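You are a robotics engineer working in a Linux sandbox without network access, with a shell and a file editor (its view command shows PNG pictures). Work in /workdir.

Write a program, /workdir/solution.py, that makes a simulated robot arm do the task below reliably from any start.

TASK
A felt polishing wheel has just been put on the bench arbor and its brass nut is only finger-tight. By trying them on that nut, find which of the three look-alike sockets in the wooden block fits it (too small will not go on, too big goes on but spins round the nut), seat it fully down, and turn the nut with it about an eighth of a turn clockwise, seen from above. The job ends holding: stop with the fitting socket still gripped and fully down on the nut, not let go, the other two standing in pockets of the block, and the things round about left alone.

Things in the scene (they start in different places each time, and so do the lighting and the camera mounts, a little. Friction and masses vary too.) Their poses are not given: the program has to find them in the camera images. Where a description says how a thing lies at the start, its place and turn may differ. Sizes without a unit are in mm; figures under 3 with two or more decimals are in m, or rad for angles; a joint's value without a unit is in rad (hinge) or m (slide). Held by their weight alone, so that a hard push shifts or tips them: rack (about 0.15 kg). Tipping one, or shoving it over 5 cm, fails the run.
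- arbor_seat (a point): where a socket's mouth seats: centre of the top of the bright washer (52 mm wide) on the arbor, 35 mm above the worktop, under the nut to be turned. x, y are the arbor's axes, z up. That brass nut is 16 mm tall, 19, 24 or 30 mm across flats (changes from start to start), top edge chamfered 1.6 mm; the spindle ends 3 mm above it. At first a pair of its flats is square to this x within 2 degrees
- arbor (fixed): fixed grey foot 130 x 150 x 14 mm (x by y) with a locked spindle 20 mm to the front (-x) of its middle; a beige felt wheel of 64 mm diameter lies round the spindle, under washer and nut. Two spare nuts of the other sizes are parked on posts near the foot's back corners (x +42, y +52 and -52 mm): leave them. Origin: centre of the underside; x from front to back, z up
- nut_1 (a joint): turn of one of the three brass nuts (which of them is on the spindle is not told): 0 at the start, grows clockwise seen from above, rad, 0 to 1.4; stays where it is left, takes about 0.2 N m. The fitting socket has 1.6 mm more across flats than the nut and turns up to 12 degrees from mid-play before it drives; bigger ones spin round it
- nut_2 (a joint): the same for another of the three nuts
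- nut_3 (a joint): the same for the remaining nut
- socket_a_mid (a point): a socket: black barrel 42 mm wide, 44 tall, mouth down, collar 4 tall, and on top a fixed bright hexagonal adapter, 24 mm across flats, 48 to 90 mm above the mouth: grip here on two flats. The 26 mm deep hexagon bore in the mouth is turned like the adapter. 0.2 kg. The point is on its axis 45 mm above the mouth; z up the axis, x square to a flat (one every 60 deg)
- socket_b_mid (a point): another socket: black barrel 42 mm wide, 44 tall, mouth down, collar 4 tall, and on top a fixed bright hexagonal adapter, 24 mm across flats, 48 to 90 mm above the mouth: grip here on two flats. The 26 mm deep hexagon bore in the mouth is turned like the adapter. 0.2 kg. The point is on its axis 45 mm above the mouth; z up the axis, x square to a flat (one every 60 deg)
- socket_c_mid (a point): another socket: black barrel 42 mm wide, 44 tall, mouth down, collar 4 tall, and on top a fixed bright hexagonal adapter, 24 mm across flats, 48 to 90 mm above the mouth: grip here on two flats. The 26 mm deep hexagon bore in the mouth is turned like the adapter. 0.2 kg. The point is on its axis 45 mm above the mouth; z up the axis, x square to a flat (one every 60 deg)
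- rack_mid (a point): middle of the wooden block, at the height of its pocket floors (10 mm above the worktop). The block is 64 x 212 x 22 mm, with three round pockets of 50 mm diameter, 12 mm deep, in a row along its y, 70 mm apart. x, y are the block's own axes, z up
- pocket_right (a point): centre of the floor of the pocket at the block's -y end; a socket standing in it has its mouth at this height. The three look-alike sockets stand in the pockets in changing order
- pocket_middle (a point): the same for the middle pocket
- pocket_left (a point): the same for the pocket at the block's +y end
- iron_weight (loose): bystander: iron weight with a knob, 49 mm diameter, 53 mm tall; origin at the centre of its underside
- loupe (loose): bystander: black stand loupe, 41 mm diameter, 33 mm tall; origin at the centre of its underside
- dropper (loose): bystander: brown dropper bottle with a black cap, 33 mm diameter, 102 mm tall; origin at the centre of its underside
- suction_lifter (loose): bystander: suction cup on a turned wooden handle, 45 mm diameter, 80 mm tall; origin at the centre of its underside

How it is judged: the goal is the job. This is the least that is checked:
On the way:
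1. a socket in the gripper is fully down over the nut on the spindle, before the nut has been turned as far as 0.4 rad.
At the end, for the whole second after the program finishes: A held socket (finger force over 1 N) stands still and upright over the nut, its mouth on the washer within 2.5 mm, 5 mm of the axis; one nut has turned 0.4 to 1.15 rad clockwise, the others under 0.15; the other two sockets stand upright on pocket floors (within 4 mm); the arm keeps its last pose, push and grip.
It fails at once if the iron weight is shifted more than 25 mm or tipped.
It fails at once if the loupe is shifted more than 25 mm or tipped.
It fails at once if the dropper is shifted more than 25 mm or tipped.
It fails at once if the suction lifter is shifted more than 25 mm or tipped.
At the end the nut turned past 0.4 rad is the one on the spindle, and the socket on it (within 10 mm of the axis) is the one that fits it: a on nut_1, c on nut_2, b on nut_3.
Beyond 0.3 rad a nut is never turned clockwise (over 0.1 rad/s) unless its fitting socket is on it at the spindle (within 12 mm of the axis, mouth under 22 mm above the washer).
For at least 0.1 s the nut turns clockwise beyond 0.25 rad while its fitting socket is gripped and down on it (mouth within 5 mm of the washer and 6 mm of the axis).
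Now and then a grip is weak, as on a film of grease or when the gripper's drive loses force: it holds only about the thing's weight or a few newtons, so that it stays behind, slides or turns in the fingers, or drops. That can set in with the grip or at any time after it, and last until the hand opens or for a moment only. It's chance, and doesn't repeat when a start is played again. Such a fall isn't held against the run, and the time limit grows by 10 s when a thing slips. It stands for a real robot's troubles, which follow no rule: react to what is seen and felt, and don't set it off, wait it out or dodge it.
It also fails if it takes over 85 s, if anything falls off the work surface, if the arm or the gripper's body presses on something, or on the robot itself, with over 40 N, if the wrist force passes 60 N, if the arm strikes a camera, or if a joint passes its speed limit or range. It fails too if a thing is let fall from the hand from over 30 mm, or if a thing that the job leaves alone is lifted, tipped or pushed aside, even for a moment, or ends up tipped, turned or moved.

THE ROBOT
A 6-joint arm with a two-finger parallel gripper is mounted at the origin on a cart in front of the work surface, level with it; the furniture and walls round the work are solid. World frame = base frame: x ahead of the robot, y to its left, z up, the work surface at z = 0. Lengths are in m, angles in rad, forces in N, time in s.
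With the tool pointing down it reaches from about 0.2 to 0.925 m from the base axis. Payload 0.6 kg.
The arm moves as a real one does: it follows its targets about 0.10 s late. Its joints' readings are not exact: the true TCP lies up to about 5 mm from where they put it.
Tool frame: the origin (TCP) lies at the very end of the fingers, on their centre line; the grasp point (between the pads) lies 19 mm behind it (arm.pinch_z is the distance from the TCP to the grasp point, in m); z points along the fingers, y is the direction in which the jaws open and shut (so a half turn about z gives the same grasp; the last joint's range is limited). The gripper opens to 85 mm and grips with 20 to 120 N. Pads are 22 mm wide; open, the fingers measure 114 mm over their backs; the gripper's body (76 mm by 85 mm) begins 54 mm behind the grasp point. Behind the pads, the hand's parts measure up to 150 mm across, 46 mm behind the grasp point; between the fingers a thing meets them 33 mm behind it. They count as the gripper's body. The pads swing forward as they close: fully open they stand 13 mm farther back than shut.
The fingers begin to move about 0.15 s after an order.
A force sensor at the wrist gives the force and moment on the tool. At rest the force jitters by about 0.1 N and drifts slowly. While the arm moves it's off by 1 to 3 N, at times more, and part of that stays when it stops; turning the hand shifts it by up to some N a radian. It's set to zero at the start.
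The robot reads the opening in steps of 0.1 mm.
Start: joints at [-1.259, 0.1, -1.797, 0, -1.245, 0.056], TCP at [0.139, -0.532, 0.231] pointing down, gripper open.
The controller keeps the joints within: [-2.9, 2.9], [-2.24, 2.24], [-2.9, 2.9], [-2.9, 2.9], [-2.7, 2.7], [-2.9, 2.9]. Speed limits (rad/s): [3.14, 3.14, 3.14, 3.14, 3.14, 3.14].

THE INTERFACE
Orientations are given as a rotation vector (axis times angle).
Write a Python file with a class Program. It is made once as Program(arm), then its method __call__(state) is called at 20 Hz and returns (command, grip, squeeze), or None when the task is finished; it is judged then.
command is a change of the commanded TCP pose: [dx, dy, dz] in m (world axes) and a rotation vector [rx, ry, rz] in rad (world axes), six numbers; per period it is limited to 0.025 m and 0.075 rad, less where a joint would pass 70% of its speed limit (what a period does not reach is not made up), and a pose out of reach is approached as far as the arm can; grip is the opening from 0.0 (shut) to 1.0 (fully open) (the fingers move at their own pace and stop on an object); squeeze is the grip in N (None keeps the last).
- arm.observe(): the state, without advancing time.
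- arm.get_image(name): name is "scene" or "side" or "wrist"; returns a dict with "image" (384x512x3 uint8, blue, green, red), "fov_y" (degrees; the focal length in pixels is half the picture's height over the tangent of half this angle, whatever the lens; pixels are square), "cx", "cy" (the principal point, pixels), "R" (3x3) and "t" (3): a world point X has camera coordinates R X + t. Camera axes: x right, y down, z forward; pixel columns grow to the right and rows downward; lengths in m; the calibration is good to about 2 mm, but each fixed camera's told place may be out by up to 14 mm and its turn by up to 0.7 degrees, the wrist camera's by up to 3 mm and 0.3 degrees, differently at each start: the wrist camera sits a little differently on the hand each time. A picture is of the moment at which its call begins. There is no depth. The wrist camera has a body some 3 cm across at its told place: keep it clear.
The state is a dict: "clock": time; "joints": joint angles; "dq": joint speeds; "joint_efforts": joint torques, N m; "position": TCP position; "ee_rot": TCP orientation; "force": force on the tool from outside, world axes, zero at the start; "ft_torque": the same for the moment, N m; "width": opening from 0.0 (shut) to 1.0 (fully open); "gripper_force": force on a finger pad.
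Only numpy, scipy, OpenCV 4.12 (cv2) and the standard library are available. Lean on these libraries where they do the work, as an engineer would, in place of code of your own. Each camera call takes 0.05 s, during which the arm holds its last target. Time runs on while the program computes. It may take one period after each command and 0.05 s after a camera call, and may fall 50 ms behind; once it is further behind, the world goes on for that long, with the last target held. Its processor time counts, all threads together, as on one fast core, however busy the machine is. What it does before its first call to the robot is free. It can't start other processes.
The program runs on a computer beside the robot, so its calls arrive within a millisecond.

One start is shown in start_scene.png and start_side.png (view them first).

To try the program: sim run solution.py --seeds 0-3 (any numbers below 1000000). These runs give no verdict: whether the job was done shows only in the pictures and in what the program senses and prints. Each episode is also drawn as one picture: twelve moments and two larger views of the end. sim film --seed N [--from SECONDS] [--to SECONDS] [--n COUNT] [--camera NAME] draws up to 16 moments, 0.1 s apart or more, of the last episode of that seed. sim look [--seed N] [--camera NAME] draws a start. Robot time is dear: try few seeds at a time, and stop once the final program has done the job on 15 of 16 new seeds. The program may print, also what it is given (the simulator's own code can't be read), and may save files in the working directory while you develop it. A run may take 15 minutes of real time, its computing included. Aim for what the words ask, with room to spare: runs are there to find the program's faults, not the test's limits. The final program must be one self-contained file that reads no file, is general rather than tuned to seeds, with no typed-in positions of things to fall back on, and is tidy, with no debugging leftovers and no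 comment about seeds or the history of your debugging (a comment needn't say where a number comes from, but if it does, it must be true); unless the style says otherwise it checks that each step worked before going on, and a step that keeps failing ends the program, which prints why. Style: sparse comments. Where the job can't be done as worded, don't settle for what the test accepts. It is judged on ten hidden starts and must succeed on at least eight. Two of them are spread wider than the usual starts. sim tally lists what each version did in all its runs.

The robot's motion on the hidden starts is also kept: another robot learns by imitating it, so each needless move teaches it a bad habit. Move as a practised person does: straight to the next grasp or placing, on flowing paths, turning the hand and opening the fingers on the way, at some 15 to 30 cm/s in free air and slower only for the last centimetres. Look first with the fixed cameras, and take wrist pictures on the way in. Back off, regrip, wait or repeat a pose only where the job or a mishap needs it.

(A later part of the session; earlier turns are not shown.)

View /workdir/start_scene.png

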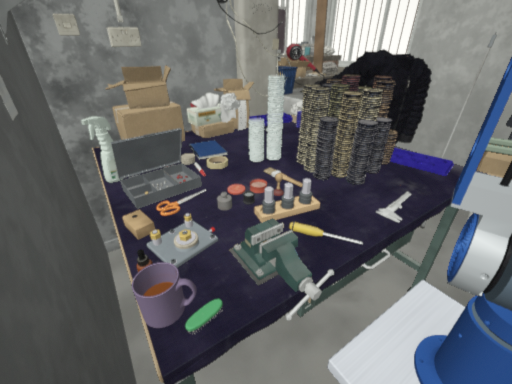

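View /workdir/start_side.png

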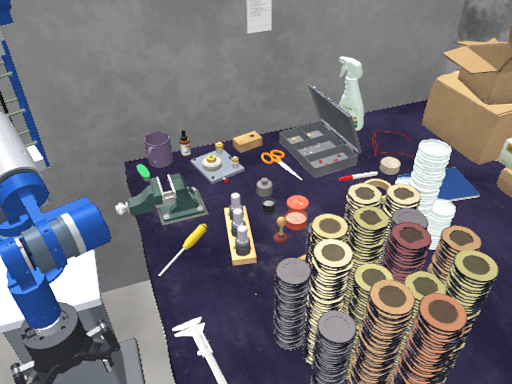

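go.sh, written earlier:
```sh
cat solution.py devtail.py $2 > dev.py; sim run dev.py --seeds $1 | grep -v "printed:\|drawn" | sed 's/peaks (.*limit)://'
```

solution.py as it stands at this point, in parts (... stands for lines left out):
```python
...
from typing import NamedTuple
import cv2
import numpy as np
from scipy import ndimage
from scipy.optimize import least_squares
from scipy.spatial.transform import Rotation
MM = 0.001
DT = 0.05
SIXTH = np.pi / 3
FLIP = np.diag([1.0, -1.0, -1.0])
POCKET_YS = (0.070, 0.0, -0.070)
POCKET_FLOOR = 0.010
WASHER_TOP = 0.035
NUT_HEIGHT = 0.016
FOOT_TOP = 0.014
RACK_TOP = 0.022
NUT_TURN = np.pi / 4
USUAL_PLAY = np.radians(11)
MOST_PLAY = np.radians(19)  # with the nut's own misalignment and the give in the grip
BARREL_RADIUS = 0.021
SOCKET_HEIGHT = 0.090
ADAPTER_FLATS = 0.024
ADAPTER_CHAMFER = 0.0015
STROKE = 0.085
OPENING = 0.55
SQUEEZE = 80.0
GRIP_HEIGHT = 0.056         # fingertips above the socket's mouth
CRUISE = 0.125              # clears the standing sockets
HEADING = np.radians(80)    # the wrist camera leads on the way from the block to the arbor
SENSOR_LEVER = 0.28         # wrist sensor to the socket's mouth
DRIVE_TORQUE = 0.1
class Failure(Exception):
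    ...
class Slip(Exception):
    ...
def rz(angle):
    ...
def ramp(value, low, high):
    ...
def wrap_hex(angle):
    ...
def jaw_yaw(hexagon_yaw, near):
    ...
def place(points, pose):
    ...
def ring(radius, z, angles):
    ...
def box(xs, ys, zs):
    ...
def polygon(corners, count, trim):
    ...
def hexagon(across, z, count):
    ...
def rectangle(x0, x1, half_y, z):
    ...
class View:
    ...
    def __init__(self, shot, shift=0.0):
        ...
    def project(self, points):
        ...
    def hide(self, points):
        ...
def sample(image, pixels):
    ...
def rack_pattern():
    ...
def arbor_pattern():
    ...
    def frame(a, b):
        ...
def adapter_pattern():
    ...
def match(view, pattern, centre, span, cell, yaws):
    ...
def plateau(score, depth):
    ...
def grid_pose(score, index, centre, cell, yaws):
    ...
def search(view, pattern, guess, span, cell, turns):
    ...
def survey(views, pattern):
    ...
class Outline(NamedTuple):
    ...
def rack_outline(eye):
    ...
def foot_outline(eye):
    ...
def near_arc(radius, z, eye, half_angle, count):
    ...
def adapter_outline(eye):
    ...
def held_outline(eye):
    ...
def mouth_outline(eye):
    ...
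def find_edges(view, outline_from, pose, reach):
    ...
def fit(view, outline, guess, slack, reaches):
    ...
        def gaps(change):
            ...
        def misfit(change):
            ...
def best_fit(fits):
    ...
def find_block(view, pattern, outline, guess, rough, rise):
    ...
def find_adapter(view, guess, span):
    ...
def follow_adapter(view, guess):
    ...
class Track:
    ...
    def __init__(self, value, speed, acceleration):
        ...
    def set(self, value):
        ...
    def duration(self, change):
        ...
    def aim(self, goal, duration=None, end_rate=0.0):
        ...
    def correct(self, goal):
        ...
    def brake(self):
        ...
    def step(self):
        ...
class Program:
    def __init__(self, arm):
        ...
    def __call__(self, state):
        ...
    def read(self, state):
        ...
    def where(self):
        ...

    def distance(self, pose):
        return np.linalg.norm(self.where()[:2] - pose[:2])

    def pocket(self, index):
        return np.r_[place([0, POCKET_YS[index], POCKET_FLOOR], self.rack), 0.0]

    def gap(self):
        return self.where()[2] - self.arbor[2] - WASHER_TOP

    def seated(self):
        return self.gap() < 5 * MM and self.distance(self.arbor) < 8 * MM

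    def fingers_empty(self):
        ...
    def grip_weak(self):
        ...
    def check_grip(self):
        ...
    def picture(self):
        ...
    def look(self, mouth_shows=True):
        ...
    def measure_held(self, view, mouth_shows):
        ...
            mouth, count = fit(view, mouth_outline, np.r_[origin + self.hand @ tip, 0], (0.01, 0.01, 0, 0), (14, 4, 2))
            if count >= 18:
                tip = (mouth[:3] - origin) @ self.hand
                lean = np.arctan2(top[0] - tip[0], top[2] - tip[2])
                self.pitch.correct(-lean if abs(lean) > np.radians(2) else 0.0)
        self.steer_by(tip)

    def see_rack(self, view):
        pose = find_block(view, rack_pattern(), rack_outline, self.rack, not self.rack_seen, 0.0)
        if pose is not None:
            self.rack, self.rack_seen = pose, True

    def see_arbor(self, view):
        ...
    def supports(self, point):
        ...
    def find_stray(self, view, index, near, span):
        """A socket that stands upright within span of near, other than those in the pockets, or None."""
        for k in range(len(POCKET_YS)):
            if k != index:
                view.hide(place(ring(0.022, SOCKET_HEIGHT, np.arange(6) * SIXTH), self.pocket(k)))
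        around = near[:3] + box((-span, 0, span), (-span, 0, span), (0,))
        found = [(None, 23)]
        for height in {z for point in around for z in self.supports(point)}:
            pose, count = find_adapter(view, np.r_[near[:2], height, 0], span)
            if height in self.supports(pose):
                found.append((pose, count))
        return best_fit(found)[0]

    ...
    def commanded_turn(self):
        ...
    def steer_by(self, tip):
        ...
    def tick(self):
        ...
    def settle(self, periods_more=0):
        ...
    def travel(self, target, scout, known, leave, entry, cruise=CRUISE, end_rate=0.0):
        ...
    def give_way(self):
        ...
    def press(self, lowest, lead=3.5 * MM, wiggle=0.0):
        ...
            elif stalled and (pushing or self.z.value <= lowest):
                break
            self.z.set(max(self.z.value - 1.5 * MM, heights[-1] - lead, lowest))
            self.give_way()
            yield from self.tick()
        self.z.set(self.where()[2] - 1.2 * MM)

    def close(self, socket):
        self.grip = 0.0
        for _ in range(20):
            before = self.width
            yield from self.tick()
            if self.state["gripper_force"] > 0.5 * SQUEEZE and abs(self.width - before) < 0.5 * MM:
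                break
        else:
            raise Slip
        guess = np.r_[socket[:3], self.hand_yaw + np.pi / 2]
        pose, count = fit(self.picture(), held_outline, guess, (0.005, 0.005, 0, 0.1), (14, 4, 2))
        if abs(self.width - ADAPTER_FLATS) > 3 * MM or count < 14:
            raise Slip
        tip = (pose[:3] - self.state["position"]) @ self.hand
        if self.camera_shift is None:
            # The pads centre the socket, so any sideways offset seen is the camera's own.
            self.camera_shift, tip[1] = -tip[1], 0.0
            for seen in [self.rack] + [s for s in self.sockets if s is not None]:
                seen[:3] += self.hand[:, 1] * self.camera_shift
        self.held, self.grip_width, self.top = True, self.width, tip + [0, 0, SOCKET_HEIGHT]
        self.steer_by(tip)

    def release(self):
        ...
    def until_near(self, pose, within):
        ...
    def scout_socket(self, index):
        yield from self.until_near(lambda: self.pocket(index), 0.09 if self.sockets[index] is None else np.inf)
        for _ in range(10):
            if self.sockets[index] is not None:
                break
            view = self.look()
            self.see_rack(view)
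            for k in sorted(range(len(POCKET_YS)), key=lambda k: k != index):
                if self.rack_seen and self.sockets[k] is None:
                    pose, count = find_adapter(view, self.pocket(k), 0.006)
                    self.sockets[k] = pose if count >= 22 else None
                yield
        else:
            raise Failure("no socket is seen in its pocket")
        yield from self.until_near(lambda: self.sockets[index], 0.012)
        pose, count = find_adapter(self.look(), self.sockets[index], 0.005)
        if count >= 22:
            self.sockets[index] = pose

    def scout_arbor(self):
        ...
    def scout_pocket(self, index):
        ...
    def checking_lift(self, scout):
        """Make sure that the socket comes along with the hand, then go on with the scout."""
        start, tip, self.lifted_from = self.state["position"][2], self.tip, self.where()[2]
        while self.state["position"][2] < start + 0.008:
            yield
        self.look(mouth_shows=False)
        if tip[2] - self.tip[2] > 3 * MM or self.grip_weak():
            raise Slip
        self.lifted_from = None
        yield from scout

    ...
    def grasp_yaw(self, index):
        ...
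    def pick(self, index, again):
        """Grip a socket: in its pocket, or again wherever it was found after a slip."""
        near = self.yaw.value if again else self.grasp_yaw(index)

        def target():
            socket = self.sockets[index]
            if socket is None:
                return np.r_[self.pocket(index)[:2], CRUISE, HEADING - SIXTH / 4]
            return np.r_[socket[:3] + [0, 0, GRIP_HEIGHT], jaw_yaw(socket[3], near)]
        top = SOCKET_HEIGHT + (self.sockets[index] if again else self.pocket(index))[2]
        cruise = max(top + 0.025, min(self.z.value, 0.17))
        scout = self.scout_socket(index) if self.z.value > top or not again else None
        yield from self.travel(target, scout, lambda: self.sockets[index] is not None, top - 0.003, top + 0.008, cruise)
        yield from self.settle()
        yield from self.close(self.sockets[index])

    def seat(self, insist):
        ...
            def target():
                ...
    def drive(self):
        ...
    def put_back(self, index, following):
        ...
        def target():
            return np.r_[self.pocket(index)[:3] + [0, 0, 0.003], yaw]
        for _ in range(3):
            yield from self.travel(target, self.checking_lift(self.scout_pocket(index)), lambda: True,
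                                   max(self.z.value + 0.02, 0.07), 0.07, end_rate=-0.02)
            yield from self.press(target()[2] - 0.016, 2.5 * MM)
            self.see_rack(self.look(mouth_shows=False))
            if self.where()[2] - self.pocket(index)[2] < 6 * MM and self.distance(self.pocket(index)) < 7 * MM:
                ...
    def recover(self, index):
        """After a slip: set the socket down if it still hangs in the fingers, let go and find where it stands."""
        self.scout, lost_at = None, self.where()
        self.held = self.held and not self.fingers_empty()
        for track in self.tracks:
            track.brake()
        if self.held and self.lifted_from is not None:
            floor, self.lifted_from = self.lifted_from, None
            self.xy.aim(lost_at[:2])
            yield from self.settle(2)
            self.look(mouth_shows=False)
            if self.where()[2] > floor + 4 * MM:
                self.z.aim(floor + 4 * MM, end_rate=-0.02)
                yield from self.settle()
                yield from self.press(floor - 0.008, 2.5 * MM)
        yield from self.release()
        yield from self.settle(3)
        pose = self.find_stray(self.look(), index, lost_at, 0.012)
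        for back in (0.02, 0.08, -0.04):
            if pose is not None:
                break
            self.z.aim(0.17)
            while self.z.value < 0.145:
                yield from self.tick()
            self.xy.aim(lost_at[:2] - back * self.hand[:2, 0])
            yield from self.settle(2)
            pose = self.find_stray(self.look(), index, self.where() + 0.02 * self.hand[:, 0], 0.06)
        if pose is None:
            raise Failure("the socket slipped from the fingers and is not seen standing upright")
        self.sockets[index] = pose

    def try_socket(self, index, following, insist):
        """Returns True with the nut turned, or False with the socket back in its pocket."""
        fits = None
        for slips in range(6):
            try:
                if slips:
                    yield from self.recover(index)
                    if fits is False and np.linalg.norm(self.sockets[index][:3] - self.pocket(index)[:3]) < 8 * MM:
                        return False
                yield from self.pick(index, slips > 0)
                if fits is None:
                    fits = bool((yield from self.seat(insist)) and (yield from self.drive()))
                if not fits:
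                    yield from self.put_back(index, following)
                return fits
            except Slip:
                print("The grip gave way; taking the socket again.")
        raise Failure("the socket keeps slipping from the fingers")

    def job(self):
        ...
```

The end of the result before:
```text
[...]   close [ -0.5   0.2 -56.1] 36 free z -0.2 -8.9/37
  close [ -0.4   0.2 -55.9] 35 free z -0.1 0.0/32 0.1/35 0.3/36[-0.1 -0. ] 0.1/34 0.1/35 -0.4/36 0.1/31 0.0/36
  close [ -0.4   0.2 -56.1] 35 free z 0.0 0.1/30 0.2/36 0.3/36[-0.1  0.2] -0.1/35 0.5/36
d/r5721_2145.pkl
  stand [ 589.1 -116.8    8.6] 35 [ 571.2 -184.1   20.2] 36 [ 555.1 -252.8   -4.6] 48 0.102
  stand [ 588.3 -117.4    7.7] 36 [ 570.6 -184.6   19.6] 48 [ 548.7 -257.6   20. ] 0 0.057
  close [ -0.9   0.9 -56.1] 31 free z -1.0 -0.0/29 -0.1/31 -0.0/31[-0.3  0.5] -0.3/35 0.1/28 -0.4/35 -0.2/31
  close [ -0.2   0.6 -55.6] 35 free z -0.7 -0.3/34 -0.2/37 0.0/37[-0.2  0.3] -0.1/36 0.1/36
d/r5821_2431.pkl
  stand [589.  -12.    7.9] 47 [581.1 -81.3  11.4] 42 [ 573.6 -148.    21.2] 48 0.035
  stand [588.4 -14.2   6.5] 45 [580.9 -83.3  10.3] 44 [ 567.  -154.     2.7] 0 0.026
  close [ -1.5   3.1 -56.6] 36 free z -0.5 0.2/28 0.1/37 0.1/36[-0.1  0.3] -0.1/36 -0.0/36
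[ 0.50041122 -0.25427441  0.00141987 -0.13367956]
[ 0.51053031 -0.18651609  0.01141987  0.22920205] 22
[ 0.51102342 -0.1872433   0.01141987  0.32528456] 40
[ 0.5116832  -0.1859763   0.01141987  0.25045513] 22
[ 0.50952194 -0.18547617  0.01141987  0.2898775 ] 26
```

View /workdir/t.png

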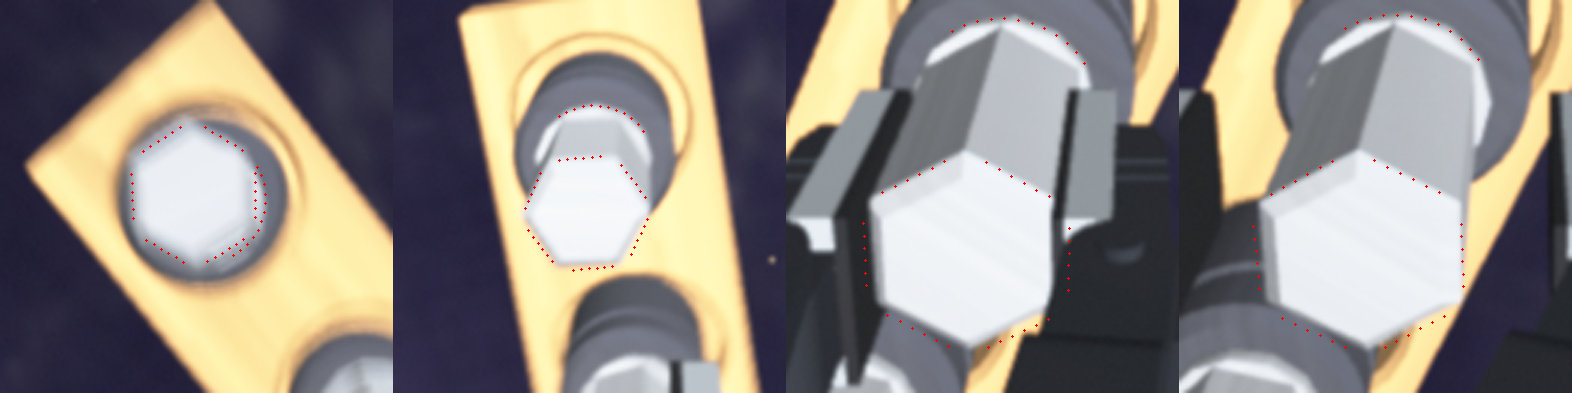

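```bash
cd /workdir; cat > b2.py <<'E'
from solution import *
import pickle,glob,sys,time
np.set_printoptions(precision=1,suppress=True,linewidth=220)
for f in sorted(glob.glob('d/r*')):
    log,p=pickle.load(open(f,'rb'))
    r=survey([View(c) for c in p[:2]],rack_pattern())[0];r=find_block(View(p[2]),rack_pattern(),rack_outline,r,True,0)
    print(f,'rack z %.1f'%(r[2]*1e3+10),end=' | ')
    for i,c in enumerate(p[2:],2):
        st=c['st'];H=Rotation.from_rotvec(st['ee_rot']).as_matrix()@FLIP;v=View(c);yaw=np.arctan2(H[1,0],H[0,0]);P=st['position']
        if not c['held'] and st['width']<.4:
            v0=View(p[i-1]);g=np.r_[P[:2],r[2]+.01,0]
            for dz in(0,.005,-.005):
                a,n=find_adapter(v0,g+[0,0,dz,0],.005);a2,n2=fit(v0,adapter_outline,a,(.005,.005,.004,.1),(3,2))
                q,k=fit(v,held_outline,np.r_[a[:3],yaw+np.pi/2],(.005,.005,.004,.1),(14,5,3,2))
                print('%d z %.1f/%d close %.1f/%d'%(n,a2[2]*1e3,n2,q[2]*1e3,k),end=' | ')
            print(end='\n'+' '*30)
    print()
E
python3 b2.py | grep '|'
```

```text
d/r4869_1273.pkl rack z 7.7 | 47 z 8.5/47 close 8.7/31 | 44 z 8.6/46 close 8.8/31 | 36 z 8.1/47 close 8.7/31 | 
                              43 z 7.4/43 close 7.9/33 | 38 z 8.1/46 close 8.7/30 | 33 z 7.7/43 close 7.8/35 | 
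d/r4991_2001.pkl rack z 11.4 | 40 z 6.3/47 close 6.1/33 | 34 z 12.5/39 close 7.3/38 | 47 z 6.2/47 close 7.3/38 | 
d/r5133_1216.pkl rack z 9.4 | 47 z 10.0/47 close 10.2/25 | 44 z 10.3/47 close 10.3/27 | 34 z 9.8/47 close 9.3/34 | 
d/r5218_2397.pkl rack z 8.5 | 47 z 8.6/48 close 7.9/32 | 46 z 8.7/48 close 7.9/32 | 42 z 8.2/48 close 8.7/30 | 
d/r5318_1345.pkl rack z 8.3 | 48 z 9.2/48 close 8.9/31 | 48 z 9.5/48 close 9.0/31 | 35 z 9.0/48 close 8.9/31 | 
d/r5470_1754.pkl rack z 7.8 | 47 z 8.4/47 close 8.4/25 | 44 z 12.0/45 close 7.5/33 | 35 z 8.1/47 close 7.2/34 | 
d/r5506_2206.pkl rack z 4.5 | 48 z 5.2/48 close 4.6/37 | 45 z 5.6/48 close 4.7/37 | 39 z 5.0/48 close 4.6/37 | 
                              48 z 4.8/48 close 4.5/35 | 37 z 7.5/48 close 5.4/29 | 28 z 4.6/48 close 4.4/35 | 
                              48 z 4.8/48 close 4.5/34 | 39 z 7.4/48 close 5.4/30 | 28 z 4.7/48 close 4.4/35 | 
d/r5533_1977.pkl rack z 7.8 | 43 z 4.6/43 close 6.5/35 | 33 z 4.8/43 close 7.6/28 | 43 z 4.3/43 close 7.5/29 | 
                              48 z 6.8/48 close 6.9/29 | 39 z 7.0/48 close 6.9/29 | 43 z 5.5/47 close 5.7/34 | 
                              48 z 6.1/48 close 7.5/30 | 38 z 9.2/47 close 7.5/30 | 43 z 5.9/48 close 6.3/34 | 
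d/r5640_1207.pkl rack z 5.7 | 47 z 6.1/47 close 5.4/34 | 43 z 6.4/47 close 6.4/25 | 35 z 6.0/47 close 5.3/34 | 
                              48 z 5.9/48 close 5.5/36 | 38 z 6.0/48 close 6.3/27 | 30 z 5.8/48 close 5.5/36 | 
                              48 z 5.8/48 close 5.6/36 | 33 z 5.9/48 close 6.4/29 | 27 z 5.7/48 close 5.5/36 | 
                              48 z 6.1/48 close 5.7/35 | 40 z 8.6/48 close 6.6/29 | 30 z 6.0/48 close 5.7/35 | 
d/r5721_2145.pkl rack z 8.6 | 36 z 2.0/48 close 8.6/31 | 38 z 8.8/37 close 8.6/31 | 48 z 1.5/48 close 7.6/32 | 
                              42 z 7.0/48 close 7.9/34 | 34 z 7.7/43 close 8.9/30 | 37 z 6.8/48 close 7.9/34 | 
d/r5821_2431.pkl rack z 7.2 | 44 z 4.2/48 close 6.8/37 | 45 z 4.5/48 close 7.8/30 | 48 z 3.8/48 close 7.7/30 |
```

```bash
cd /workdir; cat > ed.py <<'E'
s=open('solution.py').read()
def rep(a,b):
    global s
    assert s.count(a)==1,(s.count(a),a); s=s.replace(a,b)
def between(a,b,new):
    global s
    i=s.index(a); j=s.index(b,i) if b else len(s); s=s[:i]+new+s[j:]
rep("self.rack, not self.rack_seen, 0.0)","self.rack, not self.rack_seen, rise)")
rep("def see_rack(self, view):","def see_rack(self, view, rise=0.0):")
rep("self.sockets[k] = pose if count >= 22 else None","self.sockets[k] = pose if count >= 20 else None")
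rep("""        pose, count = find_adapter(self.look(), self.sockets[index], 0.005)
        if count >= 22:
            self.sockets[index] = pose
""","""        view = self.look()
        if self.camera_shift is None:
            self.see_rack(view, 0.003)
        if self.in_pocket(self.sockets[index], index):
            self.sockets[index][2] = self.pocket(index)[2]
        pose, count = find_adapter(view, self.sockets[index], 0.005)
        if count >= 28:
            self.sockets[index] = pose
""")
rep("""    def gap(self):""","""    def in_pocket(self, point, index):
        offset = point[:3] - self.pocket(index)[:3]
        return np.linalg.norm(offset[:2]) < 8 * MM and abs(offset[2]) < 7 * MM

    def gap(self):""")
rep("if self.where()[2] - self.pocket(index)[2] < 6 * MM and self.distance(self.pocket(index)) < 7 * MM:","if self.in_pocket(self.where(), index):")
rep("np.linalg.norm(self.sockets[index][:3] - self.pocket(index)[:3]) < 8 * MM:","self.in_pocket(self.sockets[index], index):")
rep("(0.005, 0.005, 0, 0.1), (14, 4, 2))","(0.005, 0.005, 0.003, 0.1), (14, 5, 3, 2))")
rep("def close(self, socket):","def close(self, index):")
rep("guess = np.r_[socket[:3], self.hand_yaw","guess = np.r_[self.sockets[index][:3], self.hand_yaw")
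rep("self.close(self.sockets[index])","self.close(index)")
rep("""        tip = (pose[:3] - self.state["position"]) @ self.hand
        if self.camera_shift""","""        if self.in_pocket(pose, index):
            self.rack[2] = pose[2] - POCKET_FLOOR
        tip = (pose[:3] - self.state["position"]) @ self.hand
        if self.camera_shift""")
rep("self.tip[2] > 3 * MM or","self.tip[2] > 4 * MM or")
between("        found = [(None, 23)]","    # Motion","""        heights = {z for point in around for z in self.supports(point)}
        for _ in range(3):
            fits = [find_adapter(view, np.r_[near[:2], z, 0], span) for z in heights]
            pose, count = best_fit([(None, 0)] + [found for found in fits if found[0][2] in self.supports(found[0])])
            if count >= 28:
                return pose
            view.hide(place(ring(0.012, SOCKET_HEIGHT, np.arange(6) * SIXTH), best_fit(fits)[0]))
        return None

""")
rep("for back in (0.02, 0.08, -0.04):","for back in (0.02, 0.07, -0.03):")
rep("""            self.xy.aim(lost_at[:2] - back * self.hand[:2, 0])
""","""            spot = lost_at[:2] - back * self.hand[:2, 0]
            span = [self.pocket(k)[1] for k in range(len(POCKET_YS))] + [self.arbor[1]]
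            self.xy.aim(np.r_[spot[0], np.clip(spot[1], min(span), max(span))])
""")
rep("self.where() + 0.02 * self.hand[:, 0], 0.06)","self.where() + 0.03 * self.hand[:, 0], 0.06)")
open('solution.py','w').write(s)
E
python3 ed.py; sh go.sh 10-21
```

```text
seed 10: ran (19.8 s, 0.05 s of it while the program computed)
   {'wrist_N': 17.71, 'joint_speed': 0.39}
    tag 5602_1335
    4.10 closed [ 552.7 -125.9    5.3] [ -1.1   0.  -55.2] yaw 95 w 22.7 [True, True, True] cam -3.0
    7.80  held [ -1.4   0.5 -49.1] twist 0.5 pitch 0.0
    7.80 seat False gap 16.2 off [1.2 0.1] [550.6 120.   -4.7   5.8] tip [ -1.4   0.5 -49.1] lean 0.4
    10.55 release [ 552.8 -127.     5.5] [-0.1 -0.4  0.2]
    12.75 closed [ 565.9 -195.3    5.1] [ -0.5  -0.1 -56.4] yaw 72 w 22.7 [True, True, True] cam -3.0
    16.50 seat True gap -0.2 off [ 0.2 -0.6] [550.7 120.   -4.7   5.9] tip [ -0.7   0.5 -56.2] lean 0.2
    18.45 drive True 0.97 gap -0.8 [0, 2, 4, 7, 25, 25, 26, 27, 26, 26, 27, 27, 27]
    The nut is turned; holding the socket on it.
seed 11: ran (11.35 s)
   {'wrist_N': 16.93, 'joint_speed': 0.4}
    tag 4991_2001
    3.95 closed [ 511.5 -188.3    7.2] [ -0.8   0.  -59.5] yaw 106 w 22.5 [True, True, True] cam 0.2
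    4.70 WEAK 15.800853720575105 23.553161592505855
    4.80  held [ -3.3   0.3 -65.2] twist 1.0 pitch 0.0
    8.05 seat True gap 0.0 off [ 1.4 -0.9] [536.2 193.4  -4.5 -16.4] tip [ -3.1   0.7 -64.7] lean 0.7
    10.00 drive True 0.97 gap -0.3 [1, 3, 4, 4, 5, 24, 24, 23, 24, 23, 23, 23, 22]
    The nut is turned; holding the socket on it.
seed 12: ran (22.3 s)
   {'wrist_N': 17.7, 'joint_speed': 0.4}
    tag 5330_2228
    4.60 closed [531.8 -54.   10.1] [  1.3   0.  -54.2] yaw 50 w 22.6 [True, True, True] cam -1.4
    4.90  held [  0.    0.1 -56.9] twist 0.1 pitch 0.0
    7.70 seat False gap 13.1 off [-0.  -1.1] [542.9 221.1  -1.  -11.4] tip [ -0.7   0.2 -56. ] lean 0.6
    10.65 release [532.7 -57.1   8.5] [-0.2 -0.4 -1.5]
    12.90 closed [ 541.6 -124.9    9.7] [ -0.3   0.  -56.6] yaw 70 w 22.5 [True, True, True] cam -1.4
    13.10 WEAK 25.367261201608926 23.417798594847778
    13.20  held [  0.5  -0.5 -64.6] twist -0.1 pitch 0.0
    The grip gave way; taking the socket again.
    13.20 RECOVER [ 540.8 -124.    10.5] 23.688524590163933
    The grip gave way; taking the socket again.
    13.45 RECOVER [ 541.9 -124.2   34. ] 15.296018735362997
    13.45 release [ 541.9 -124.2   34. ] [ 3.5  2.3 24.3]
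    14.00 found [ 541.9 -124.9    9.7  -19.8]
    15.15 closed [ 541.7 -125.3    9. ] [ -0.5   0.  -56.6] yaw 70 w 22.5 [True, True, True] cam -1.4
    19.00 seat True gap -0.4 off [-0.1 -0.4] [542.9 221.   -1.1 -11.3] tip [ -1.3   0.5 -56.9] lean 0.4
    20.95 drive True 0.97 gap -0.2 [-1, 1, 4, 4, 24, 24, 24, 23, 22, 23, 23, 23, 23]
    The nut is turned; holding the socket on it.
seed 13: ran (20.2 s)
   {'wrist_N': 18.54, 'joint_speed': 0.27}
    tag 5515_1900
    4.15 closed [547.7  -4.7   8.4] [ -0.1   0.  -54.2] yaw 76 w 22.6 [True, True, True] cam 0.5
    7.50 seat True gap 0.1 off [1.1 0.2] [576.3 192.7  -1.9  -8.5] tip [ -0.5   0.4 -54.2] lean 0.3
    8.50 drive False 0.44 gap 0.1 [0, 1, 1, 2, 2, 2, 1]
    11.15 release [548.1  -5.    8.4] [ 0.6 -0.2 -0. ]
    13.40 closed [555.9 -73.6   8. ] [ -0.5   0.  -56.5] yaw 66 w 22.6 [True, True, True] cam 0.5
    16.90 seat True gap -0.1 off [-0.2 -0.6] [576.3 192.7  -1.9  -8.5] tip [ -0.8   0.4 -56.3] lean 0.3
    18.85 drive True 0.97 gap -0.1 [-1, 2, 1, 5, 9, 24, 22, 23, 23, 21, 22, 21, 21]
    The nut is turned; holding the socket on it.
seed 14: ran (23.8 s)
   {'wrist_N': 14.94, 'joint_speed': 0.36}
    tag 5419_1666
    3.85 closed [533.3 -81.5   7.4] [  1.2   0.  -50.1] yaw 56 w 22.9 [True, True, True] cam -0.5
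    4.10 WEAK 18.82889258367868 23.688524590163933
    4.15  held [  1.1   0.1 -53.7] twist 0.1 pitch 0.0
    The grip gave way; taking the socket again.
    4.15 RECOVER [530.9 -81.3  11.9] 23.688524590163933
    4.50  held [  0.1   0.3 -59.2] twist -0.9 pitch 0.0
    5.65 release [531.3 -82.1   5. ] [ 1.4  0.9 -2.4]
    6.05 found [531.7 -82.2   7.4 -34.2]
    6.70 closed [532.  -81.9   8.1] [  0.6   0.1 -55.6] yaw 56 w 22.6 [True, True, True] cam -0.5
    6.90 WEAK 24.073490865994245 23.553161592505855
    7.00  held [ -0.4   0.2 -65.4] twist 0.4 pitch 0.0
    The grip gave way; taking the socket again.
    7.00 RECOVER [529.7 -82.5   6.9] 23.82388758782201
    The grip gave way; taking the socket again.
    7.30 RECOVER [530.9 -82.5  32.7] 13.130210772833726
    7.30 release [530.9 -82.5  32.7] [ 1.   0.6 24.6]
    7.85 found [531.1 -82.2   8.1 -34.4]
    8.90 closed [530.9 -82.2   8.1] [ -0.1   0.1 -56. ] yaw 56 w 22.6 [True, True, True] cam -0.5
    11.75 seat False gap 16.9 off [1.2 0.1] [594.6 166.9  -3.2  12.1] tip [ -0.7   0.3 -56. ] lean 0.5
    14.55 release [531.4 -83.8   8.2] [-0.4 -0.6  0. ]
    16.75 closed [ 544.6 -150.2    8. ] [ -0.5   0.1 -56.4] yaw 75 w 22.6 [True, True, True] cam -0.5
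    20.50 seat True gap 0.9 off [ 0.4 -0.1] [594.4 166.9  -3.   12.1] tip [ -0.6   0.4 -56.2] lean 0.2
    22.45 drive True 0.97 gap 1.0 [0, 1, 3, 4, 21, 22, 22, 22, 22, 20, 22, 21, 21]
    The nut is turned; holding the socket on it.
seed 15: ran (10.85 s)
   {'wrist_N': 14.32, 'joint_speed': 0.34}
    tag 4902_2078
    3.70 closed [ 483.7 -125.1    9.2] [ -4.   0. -63.] yaw 88 w 22.2 [True, True, True] cam -4.1
    7.55 seat True gap 0.2 off [-0.  -0.3] [583.8 212.8  -1.4 -15.9] tip [ -5.1   0.1 -63. ] lean 0.7
    9.50 drive True 0.97 gap 0.1 [0, 2, 1, 3, 5, 23, 22, 21, 21, 20, 20, 18, 18]
    The nut is turned; holding the socket on it.
seed 16: ran (32.43 s, 0.08 s of it while the program computed)
   {'wrist_N': 16.75, 'joint_speed': 0.49}
    tag 5316_2092
    3.73 closed [ 517.9 -184.1    8.3] [  0.5   0.  -53.6] yaw 53 w 22.7 [True, True, True] cam -1.6
    7.28 seat False gap 13.9 off [-0.7  0. ] [591.4 206.4  -1.8  -5.5] tip [ -0.4   0.1 -53.7] lean 0.6
    10.73 release [ 518.1 -184.2    8.2] [ 0.7 -1.2 -0.1]
    12.93 closed [ 533.6 -250.2    8.3] [ -0.1  -0.  -56.2] yaw 53 w 22.6 [True, True, True] cam -1.6
    17.33 seat True gap -0.3 off [ 0.8 -0.1] [591.4 206.3  -1.8  -5.5] tip [ -0.8   0.2 -56.4] lean 0.4
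    18.33 drive False 0.44 gap 0.2 [0, 1, 2, 1, 1, 1, 0]
    22.18 release [ 533.4 -252.1    8.1] [-0.4 -1.2 -0.1]
    24.43 closed [ 550.1 -319.5    8.2] [ -0.3   0.  -56.3] yaw 83 w 22.6 [True, True, True] cam -1.6
    29.13 seat True gap -0.4 off [ 0.1 -0.5] [591.8 206.5  -1.6  -5.5] tip [ -0.7   0.4 -56.3] lean 0.2
    31.08 drive True 0.97 gap -0.2 [1, 2, 3, 5, 22, 22, 21, 21, 20, 20, 20, 18, 19]
    The nut is turned; holding the socket on it.
seed 17: ran (11.2 s)
   {'wrist_N': 18.44, 'joint_speed': 0.36}
    tag 4687_1727
    3.70 closed [ 480.5 -232.2    8.8] [ -0.8   0.  -57. ] yaw 84 w 22.5 [True, True, True] cam -1.6
    7.90 seat True gap -0.0 off [-0.  -0.6] [564.3 176.2  -1.4  -4.9] tip [ -1.2   0.3 -56.8] lean 0.3
    9.85 drive True 0.97 gap -0.5 [-2, 1, 3, 5, 5, 25, 25, 27, 27, 26, 27, 27, 28]
    The nut is turned; holding the socket on it.
seed 18: ran (20.75 s, 0.05 s of it while the program computed)
   {'wrist_N': 16.22, 'joint_speed': 0.41}
    tag 5256_1320
    4.20 closed [ 548.7 -118.5    8.7] [ -0.9   0.  -57. ] yaw 102 w 22.5 [True, True, True] cam -0.7
    7.75 seat True gap -0.3 off [ 1. -0.] [617.9 122.1  -1.2 -14.7] tip [ -1.2   0.3 -56.9] lean 0.2
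    8.75 drive False 0.44 gap -0.1 [0, 1, 0, 1, 1, 0, 0]
    11.60 release [ 547.7 -119.     8.8] [ 0.3 -1.2  0.1]
    13.75 closed [ 533.5 -186.5    8.8] [  0.1  -0.2 -56. ] yaw 74 w 22.6 [True, True, True] cam -0.7
    17.45 seat True gap -0.2 off [-0.1 -0.5] [617.9 122.1  -1.2 -14.8] tip [ -0.2   0.4 -55.9] lean 0.2
    19.40 drive True 0.97 gap -0.1 [2, 4, 3, 2, 5, 22, 21, 22, 20, 19, 19, 18, 19]
    The nut is turned; holding the socket on it.
seed 19: ran (31.6 s)
   {'wrist_N': 18.99, 'joint_speed': 0.4}
    tag 5456_1090
    4.05 closed [ 562.9 -178.7    7.4] [ -3.    0.  -62.5] yaw 62 w 22.5 [True, True, True] cam -2.6
    The grip gave way; taking the socket again.
    7.70 RECOVER [563.8 104.3  32. ] 22.470257611241216
    7.70 release [563.8 104.3  32. ] [ -0.6 284.5  24.6]
    8.15 found [564.3 104.5  31.9 -15.8]
    9.20 closed [564.3 104.3  31.7] [ -0.   -0.1 -56.5] yaw 74 w 22.6 [True, True, True] cam -2.6
    9.40 seat True gap -0.2 off [1.6 0.3] [562.7 104.1  -3.1 -15.4] tip [ -0.2   0.4 -56.5] lean 0.1
    10.40 drive False 0.44 gap -0.4 [0, 3, 2, 4, 4, 5, 5]
    13.45 release [ 563.2 -182.5    6.6] [ 0.2 -2.9 -0.8]
    15.60 closed [ 549.  -248.6    6.7] [ -2.7   0.  -63. ] yaw 58 w 22.3 [True, True, True] cam -2.6
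    18.80 seat False gap 15.1 off [1.  0.1] [562.8 104.2  -3.2 -15.6] tip [ -3.1   0.9 -63. ] lean 0.3
    22.05 release [ 548.7 -247.8    6.5] [ 0.7 -0.8 -0.2]
    24.15 closed [ 531.9 -314.4    7.1] [ -2.8  -0.1 -62.6] yaw 94 w 22.3 [True, True, True] cam -2.6
    28.30 seat True gap 0.6 off [-0.1 -0.2] [562.7 104.2  -3.1 -15.5] tip [ -2.9   0.6 -62.1] lean 0.2
    30.25 drive True 0.97 gap 0.6 [-2, 0, 3, 4, 24, 24, 24, 25, 24, 25, 25, 24, 24]
    The nut is turned; holding the socket on it.
seed 20: ran (30.21 s, 0.06 s of it while the program computed)
   {'wrist_N': 16.93, 'joint_speed': 0.26}
    tag 4898_2145
    3.71 closed [ 488. -134.    8.] [  0.    0.  -54.9] yaw 76 w 22.7 [True, True, True] cam -0.9
    7.01 seat False gap 15.7 off [ 1.2 -0.3] [548.9 229.6  -2.2   0.6] tip [ -0.3   0.4 -54.9] lean 0.3
    10.31 release [ 490.1 -133.8    8.1] [ 0.5 -0.9  0.1]
    12.51 closed [ 489.4 -202.7    7.9] [ -0.1   0.1 -56.3] yaw 101 w 22.6 [True, True, True] cam -0.9
    16.41  held [ -1.5   0.7 -54.4] twist -0.6 pitch 0.0
    16.41 seat False gap 14.8 off [ 0.2 -1.1] [548.9 229.6  -2.1   0.6] tip [ -1.5   0.7 -54.4] lean 0.9
    18.66  held [ -1.8   0.5 -56. ] twist 8.2 pitch 0.0
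    20.06 release [ 488.5 -202.5    6.6] [ 0.  -1.1 -1.2]
    22.31 closed [ 488.9 -271.8    7.9] [ -0.1  -0.1 -56.2] yaw 53 w 22.6 [True, True, True] cam -0.9
    26.91 seat True gap 0.2 off [-0.3 -0.3] [550.1 228.8  -2.4   0.6] tip [ -0.8   0.4 -56. ] lean 0.5
    28.86 drive True 0.97 gap -0.1 [2, 5, 6, 21, 25, 26, 27, 27, 28, 29, 28, 28, 28]
    The nut is turned; holding the socket on it.
seed 21: ran (22.25 s)
   {'wrist_N': 18.58, 'joint_speed': 0.24}
    tag 4940_2770
    3.75 closed [496.7 -65.4   7.9] [ -0.2   0.  -55.8] yaw 74 w 22.6 [True, True, True] cam -0.9
    3.95 WEAK 27.528725462034345 23.417798594847778
    4.10  held [ -0.4   0.5 -70.9] twist 0.3 pitch 0.0
    The grip gave way; taking the socket again.
    4.10 RECOVER [493.9 -65.2   6.8] 23.417798594847778
    The grip gave way; taking the socket again.
    4.30 RECOVER [495.6 -65.3  30. ] 12.588758782201406
    4.30 release [495.6 -65.3  30. ] [-2.6  1.8 22.1]
    4.85 found [496.9 -65.1   7.9 -15.8]
    6.00 closed [496.9 -65.4   7.9] [ -0.1  -0.  -56.2] yaw 74 w 22.6 [True, True, True] cam -0.9
    9.25 seat False gap 15.2 off [ 0.7 -0. ] [526.6 289.9  -2.3 -14.3] tip [ -0.7   0.4 -56.3] lean 0.4
    12.50 release [499.  -67.2   7.6] [ 1.2 -0.5 -0.3]
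    14.70 closed [ 495.9 -135.2    7.7] [ -0.3   0.1 -56.4] yaw 84 w 22.6 [True, True, True] cam -0.9
    18.95 seat True gap -0.4 off [-0.2 -0.5] [526.6 289.9  -2.3 -14.3] tip [ -0.8   0.4 -56.4] lean 0.3
    20.90 drive True 0.97 gap -0.2 [3, 4, 6, 15, 25, 25, 25, 25, 26, 25, 26, 25, 25]
    The nut is turned; holding the socket on it.
12 run
```

```bash
cd /workdir; cat > b3.py <<'E'
from solution import *
import pickle,glob,sys,time
np.set_printoptions(precision=1,suppress=True,linewidth=220)
def top_only(g,m='light'):
    def o(eye):
        p,d=rectangle(-.032,.032,.106,.022); f=(np.cross(d,[0,0,1.])*(eye-p)).sum(1)>0.004
        return Outline(m,.08,g,p[~f],d[~f])
    return o
R=[]
for f in sorted(glob.glob('d/r*')):
    log,p=pickle.load(open(f,'rb'))
    r=survey([View(c) for c in p[:2]],rack_pattern())[0];r=find_block(View(p[2]),rack_pattern(),rack_outline,r,True,0)
    i=[i for i,c in enumerate(p) if c['st']['width']<.4][0];z=[s for s in log if s['held']][0];z=z['position'][2]+z['tip'][2]-.01
    row=[z]
    for j in(2,i-1):
        v=View(p[j])
        for o in(rack_outline,top_only(.6),top_only(.3,'white')): row.append(fit(v,o,r,(.006,.006,.003,.05),(8,4,2))[0][2]-z)
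    R.append(row)
R=np.array(R)*1e3;print(R);print(R.mean(0),R.std(0))
log,p=pickle.load(open('d/r5316_2092.pkl','rb'))
t=np.array([s['clock'] for s in log]);P=np.array([s['position'] for s in log]);V=np.diff(P,axis=0)/np.diff(t)[:,None]
im=np.full((500,1536,3),255,np.uint8)
def pl(y,c,k,o): cv2.polylines(im,[np.c_[t[1:]*48,o-y*k].astype(np.int32)],False,c)
pl(np.linalg.norm(V,axis=1),(0,0,0),600,240);pl(P[1:,2],(0,0,255),800,500);pl(np.array([s['cmd'][3] for s in log[1:]]),(255,0,0),50,400)
for v in(.1,.2,.3):cv2.line(im,(0,int(240-v*600)),(1536,int(240-v*600)),(200,200,200))
cs=[c for c in p[2:] if c['st']['position'][1]<-.29][:3]
cv2.imwrite('t.png',np.vstack([im,np.hstack([c['image'] for c in cs])]))
for c in cs: print(c['st']['position'],View(c).eye*1e3)
E
python3 b3.py
```

View /workdir/t.png

```text
[[-1.2  0.2 -0.2  1.5  0.1 -0.4  2.2]
 [-2.6  0.4  0.   1.6  1.2  0.4  2.3]
 [-2.  -0.6 -0.5  1.1 -2.  -0.5 -0.5]
 [-0.8  6.1  6.3  7.8  6.3  6.3  6.3]
 [-2.1  0.1 -0.2  1.3 -1.1  0.5  0.7]
 [-2.8  4.3  4.4  6.3  3.7  1.3  4.2]
 [-0.6 -0.  -0.5  1.  -2.9  0.   0. ]
 [-1.5 -0.  -0.4  1.4 -3.2 -1.8 -1.8]
 [-1.3  2.2  2.1  4.6  0.5  0.9  4.5]
 [-1.7 -0.6 -0.6  0.9  0.1  0.4  1.2]
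 [-1.7 -0.  -0.3  1.6 -1.6 -2.1  0.9]
 [ 0.1 -1.6 -1.8 -0.1 -2.2 -1.9  1.5]
 [-2.6 -0.8 -0.8  0.6 -0.5 -0.3  0.6]
 [-2.6  6.   6.3  8.2  0.8  3.7  6.5]
 [-2.2 -0.  -0.3  1.5  0.6 -0.1  2.8]
 [-5.5 -0.  -0.3  1.2 -0.4 -1.   2.2]
 [-1.6 -0.1 -0.3  1.1 -2.5 -0.  -0. ]
 [-3.6  1.3  0.7  2.7  0.8  0.4  3.3]
 [-4.7 -0.1 -0.4  1.1 -1.6  0.   0. ]
 [-4.3 -0.  -0.3  1.2 -3.4 -1.9 -1.8]
 [-2.   0.5  0.1  1.4  0.5  0.6  2.7]
 [-3.   0.1 -0.   0.8  0.6 -0.1  1.9]]
[-2.3  0.8  0.6  2.2 -0.3  0.2  1.8] [1.3 2.  2.1 2.3 2.2 1.8 2.2]
[ 0.5 -0.3  0.1] [ 578.  -240.9  265.2]
[ 0.6 -0.3  0.1] [ 579.3 -248.2  208.3]
[ 0.5 -0.3  0.1] [ 578.3 -247.6  216.6]
```

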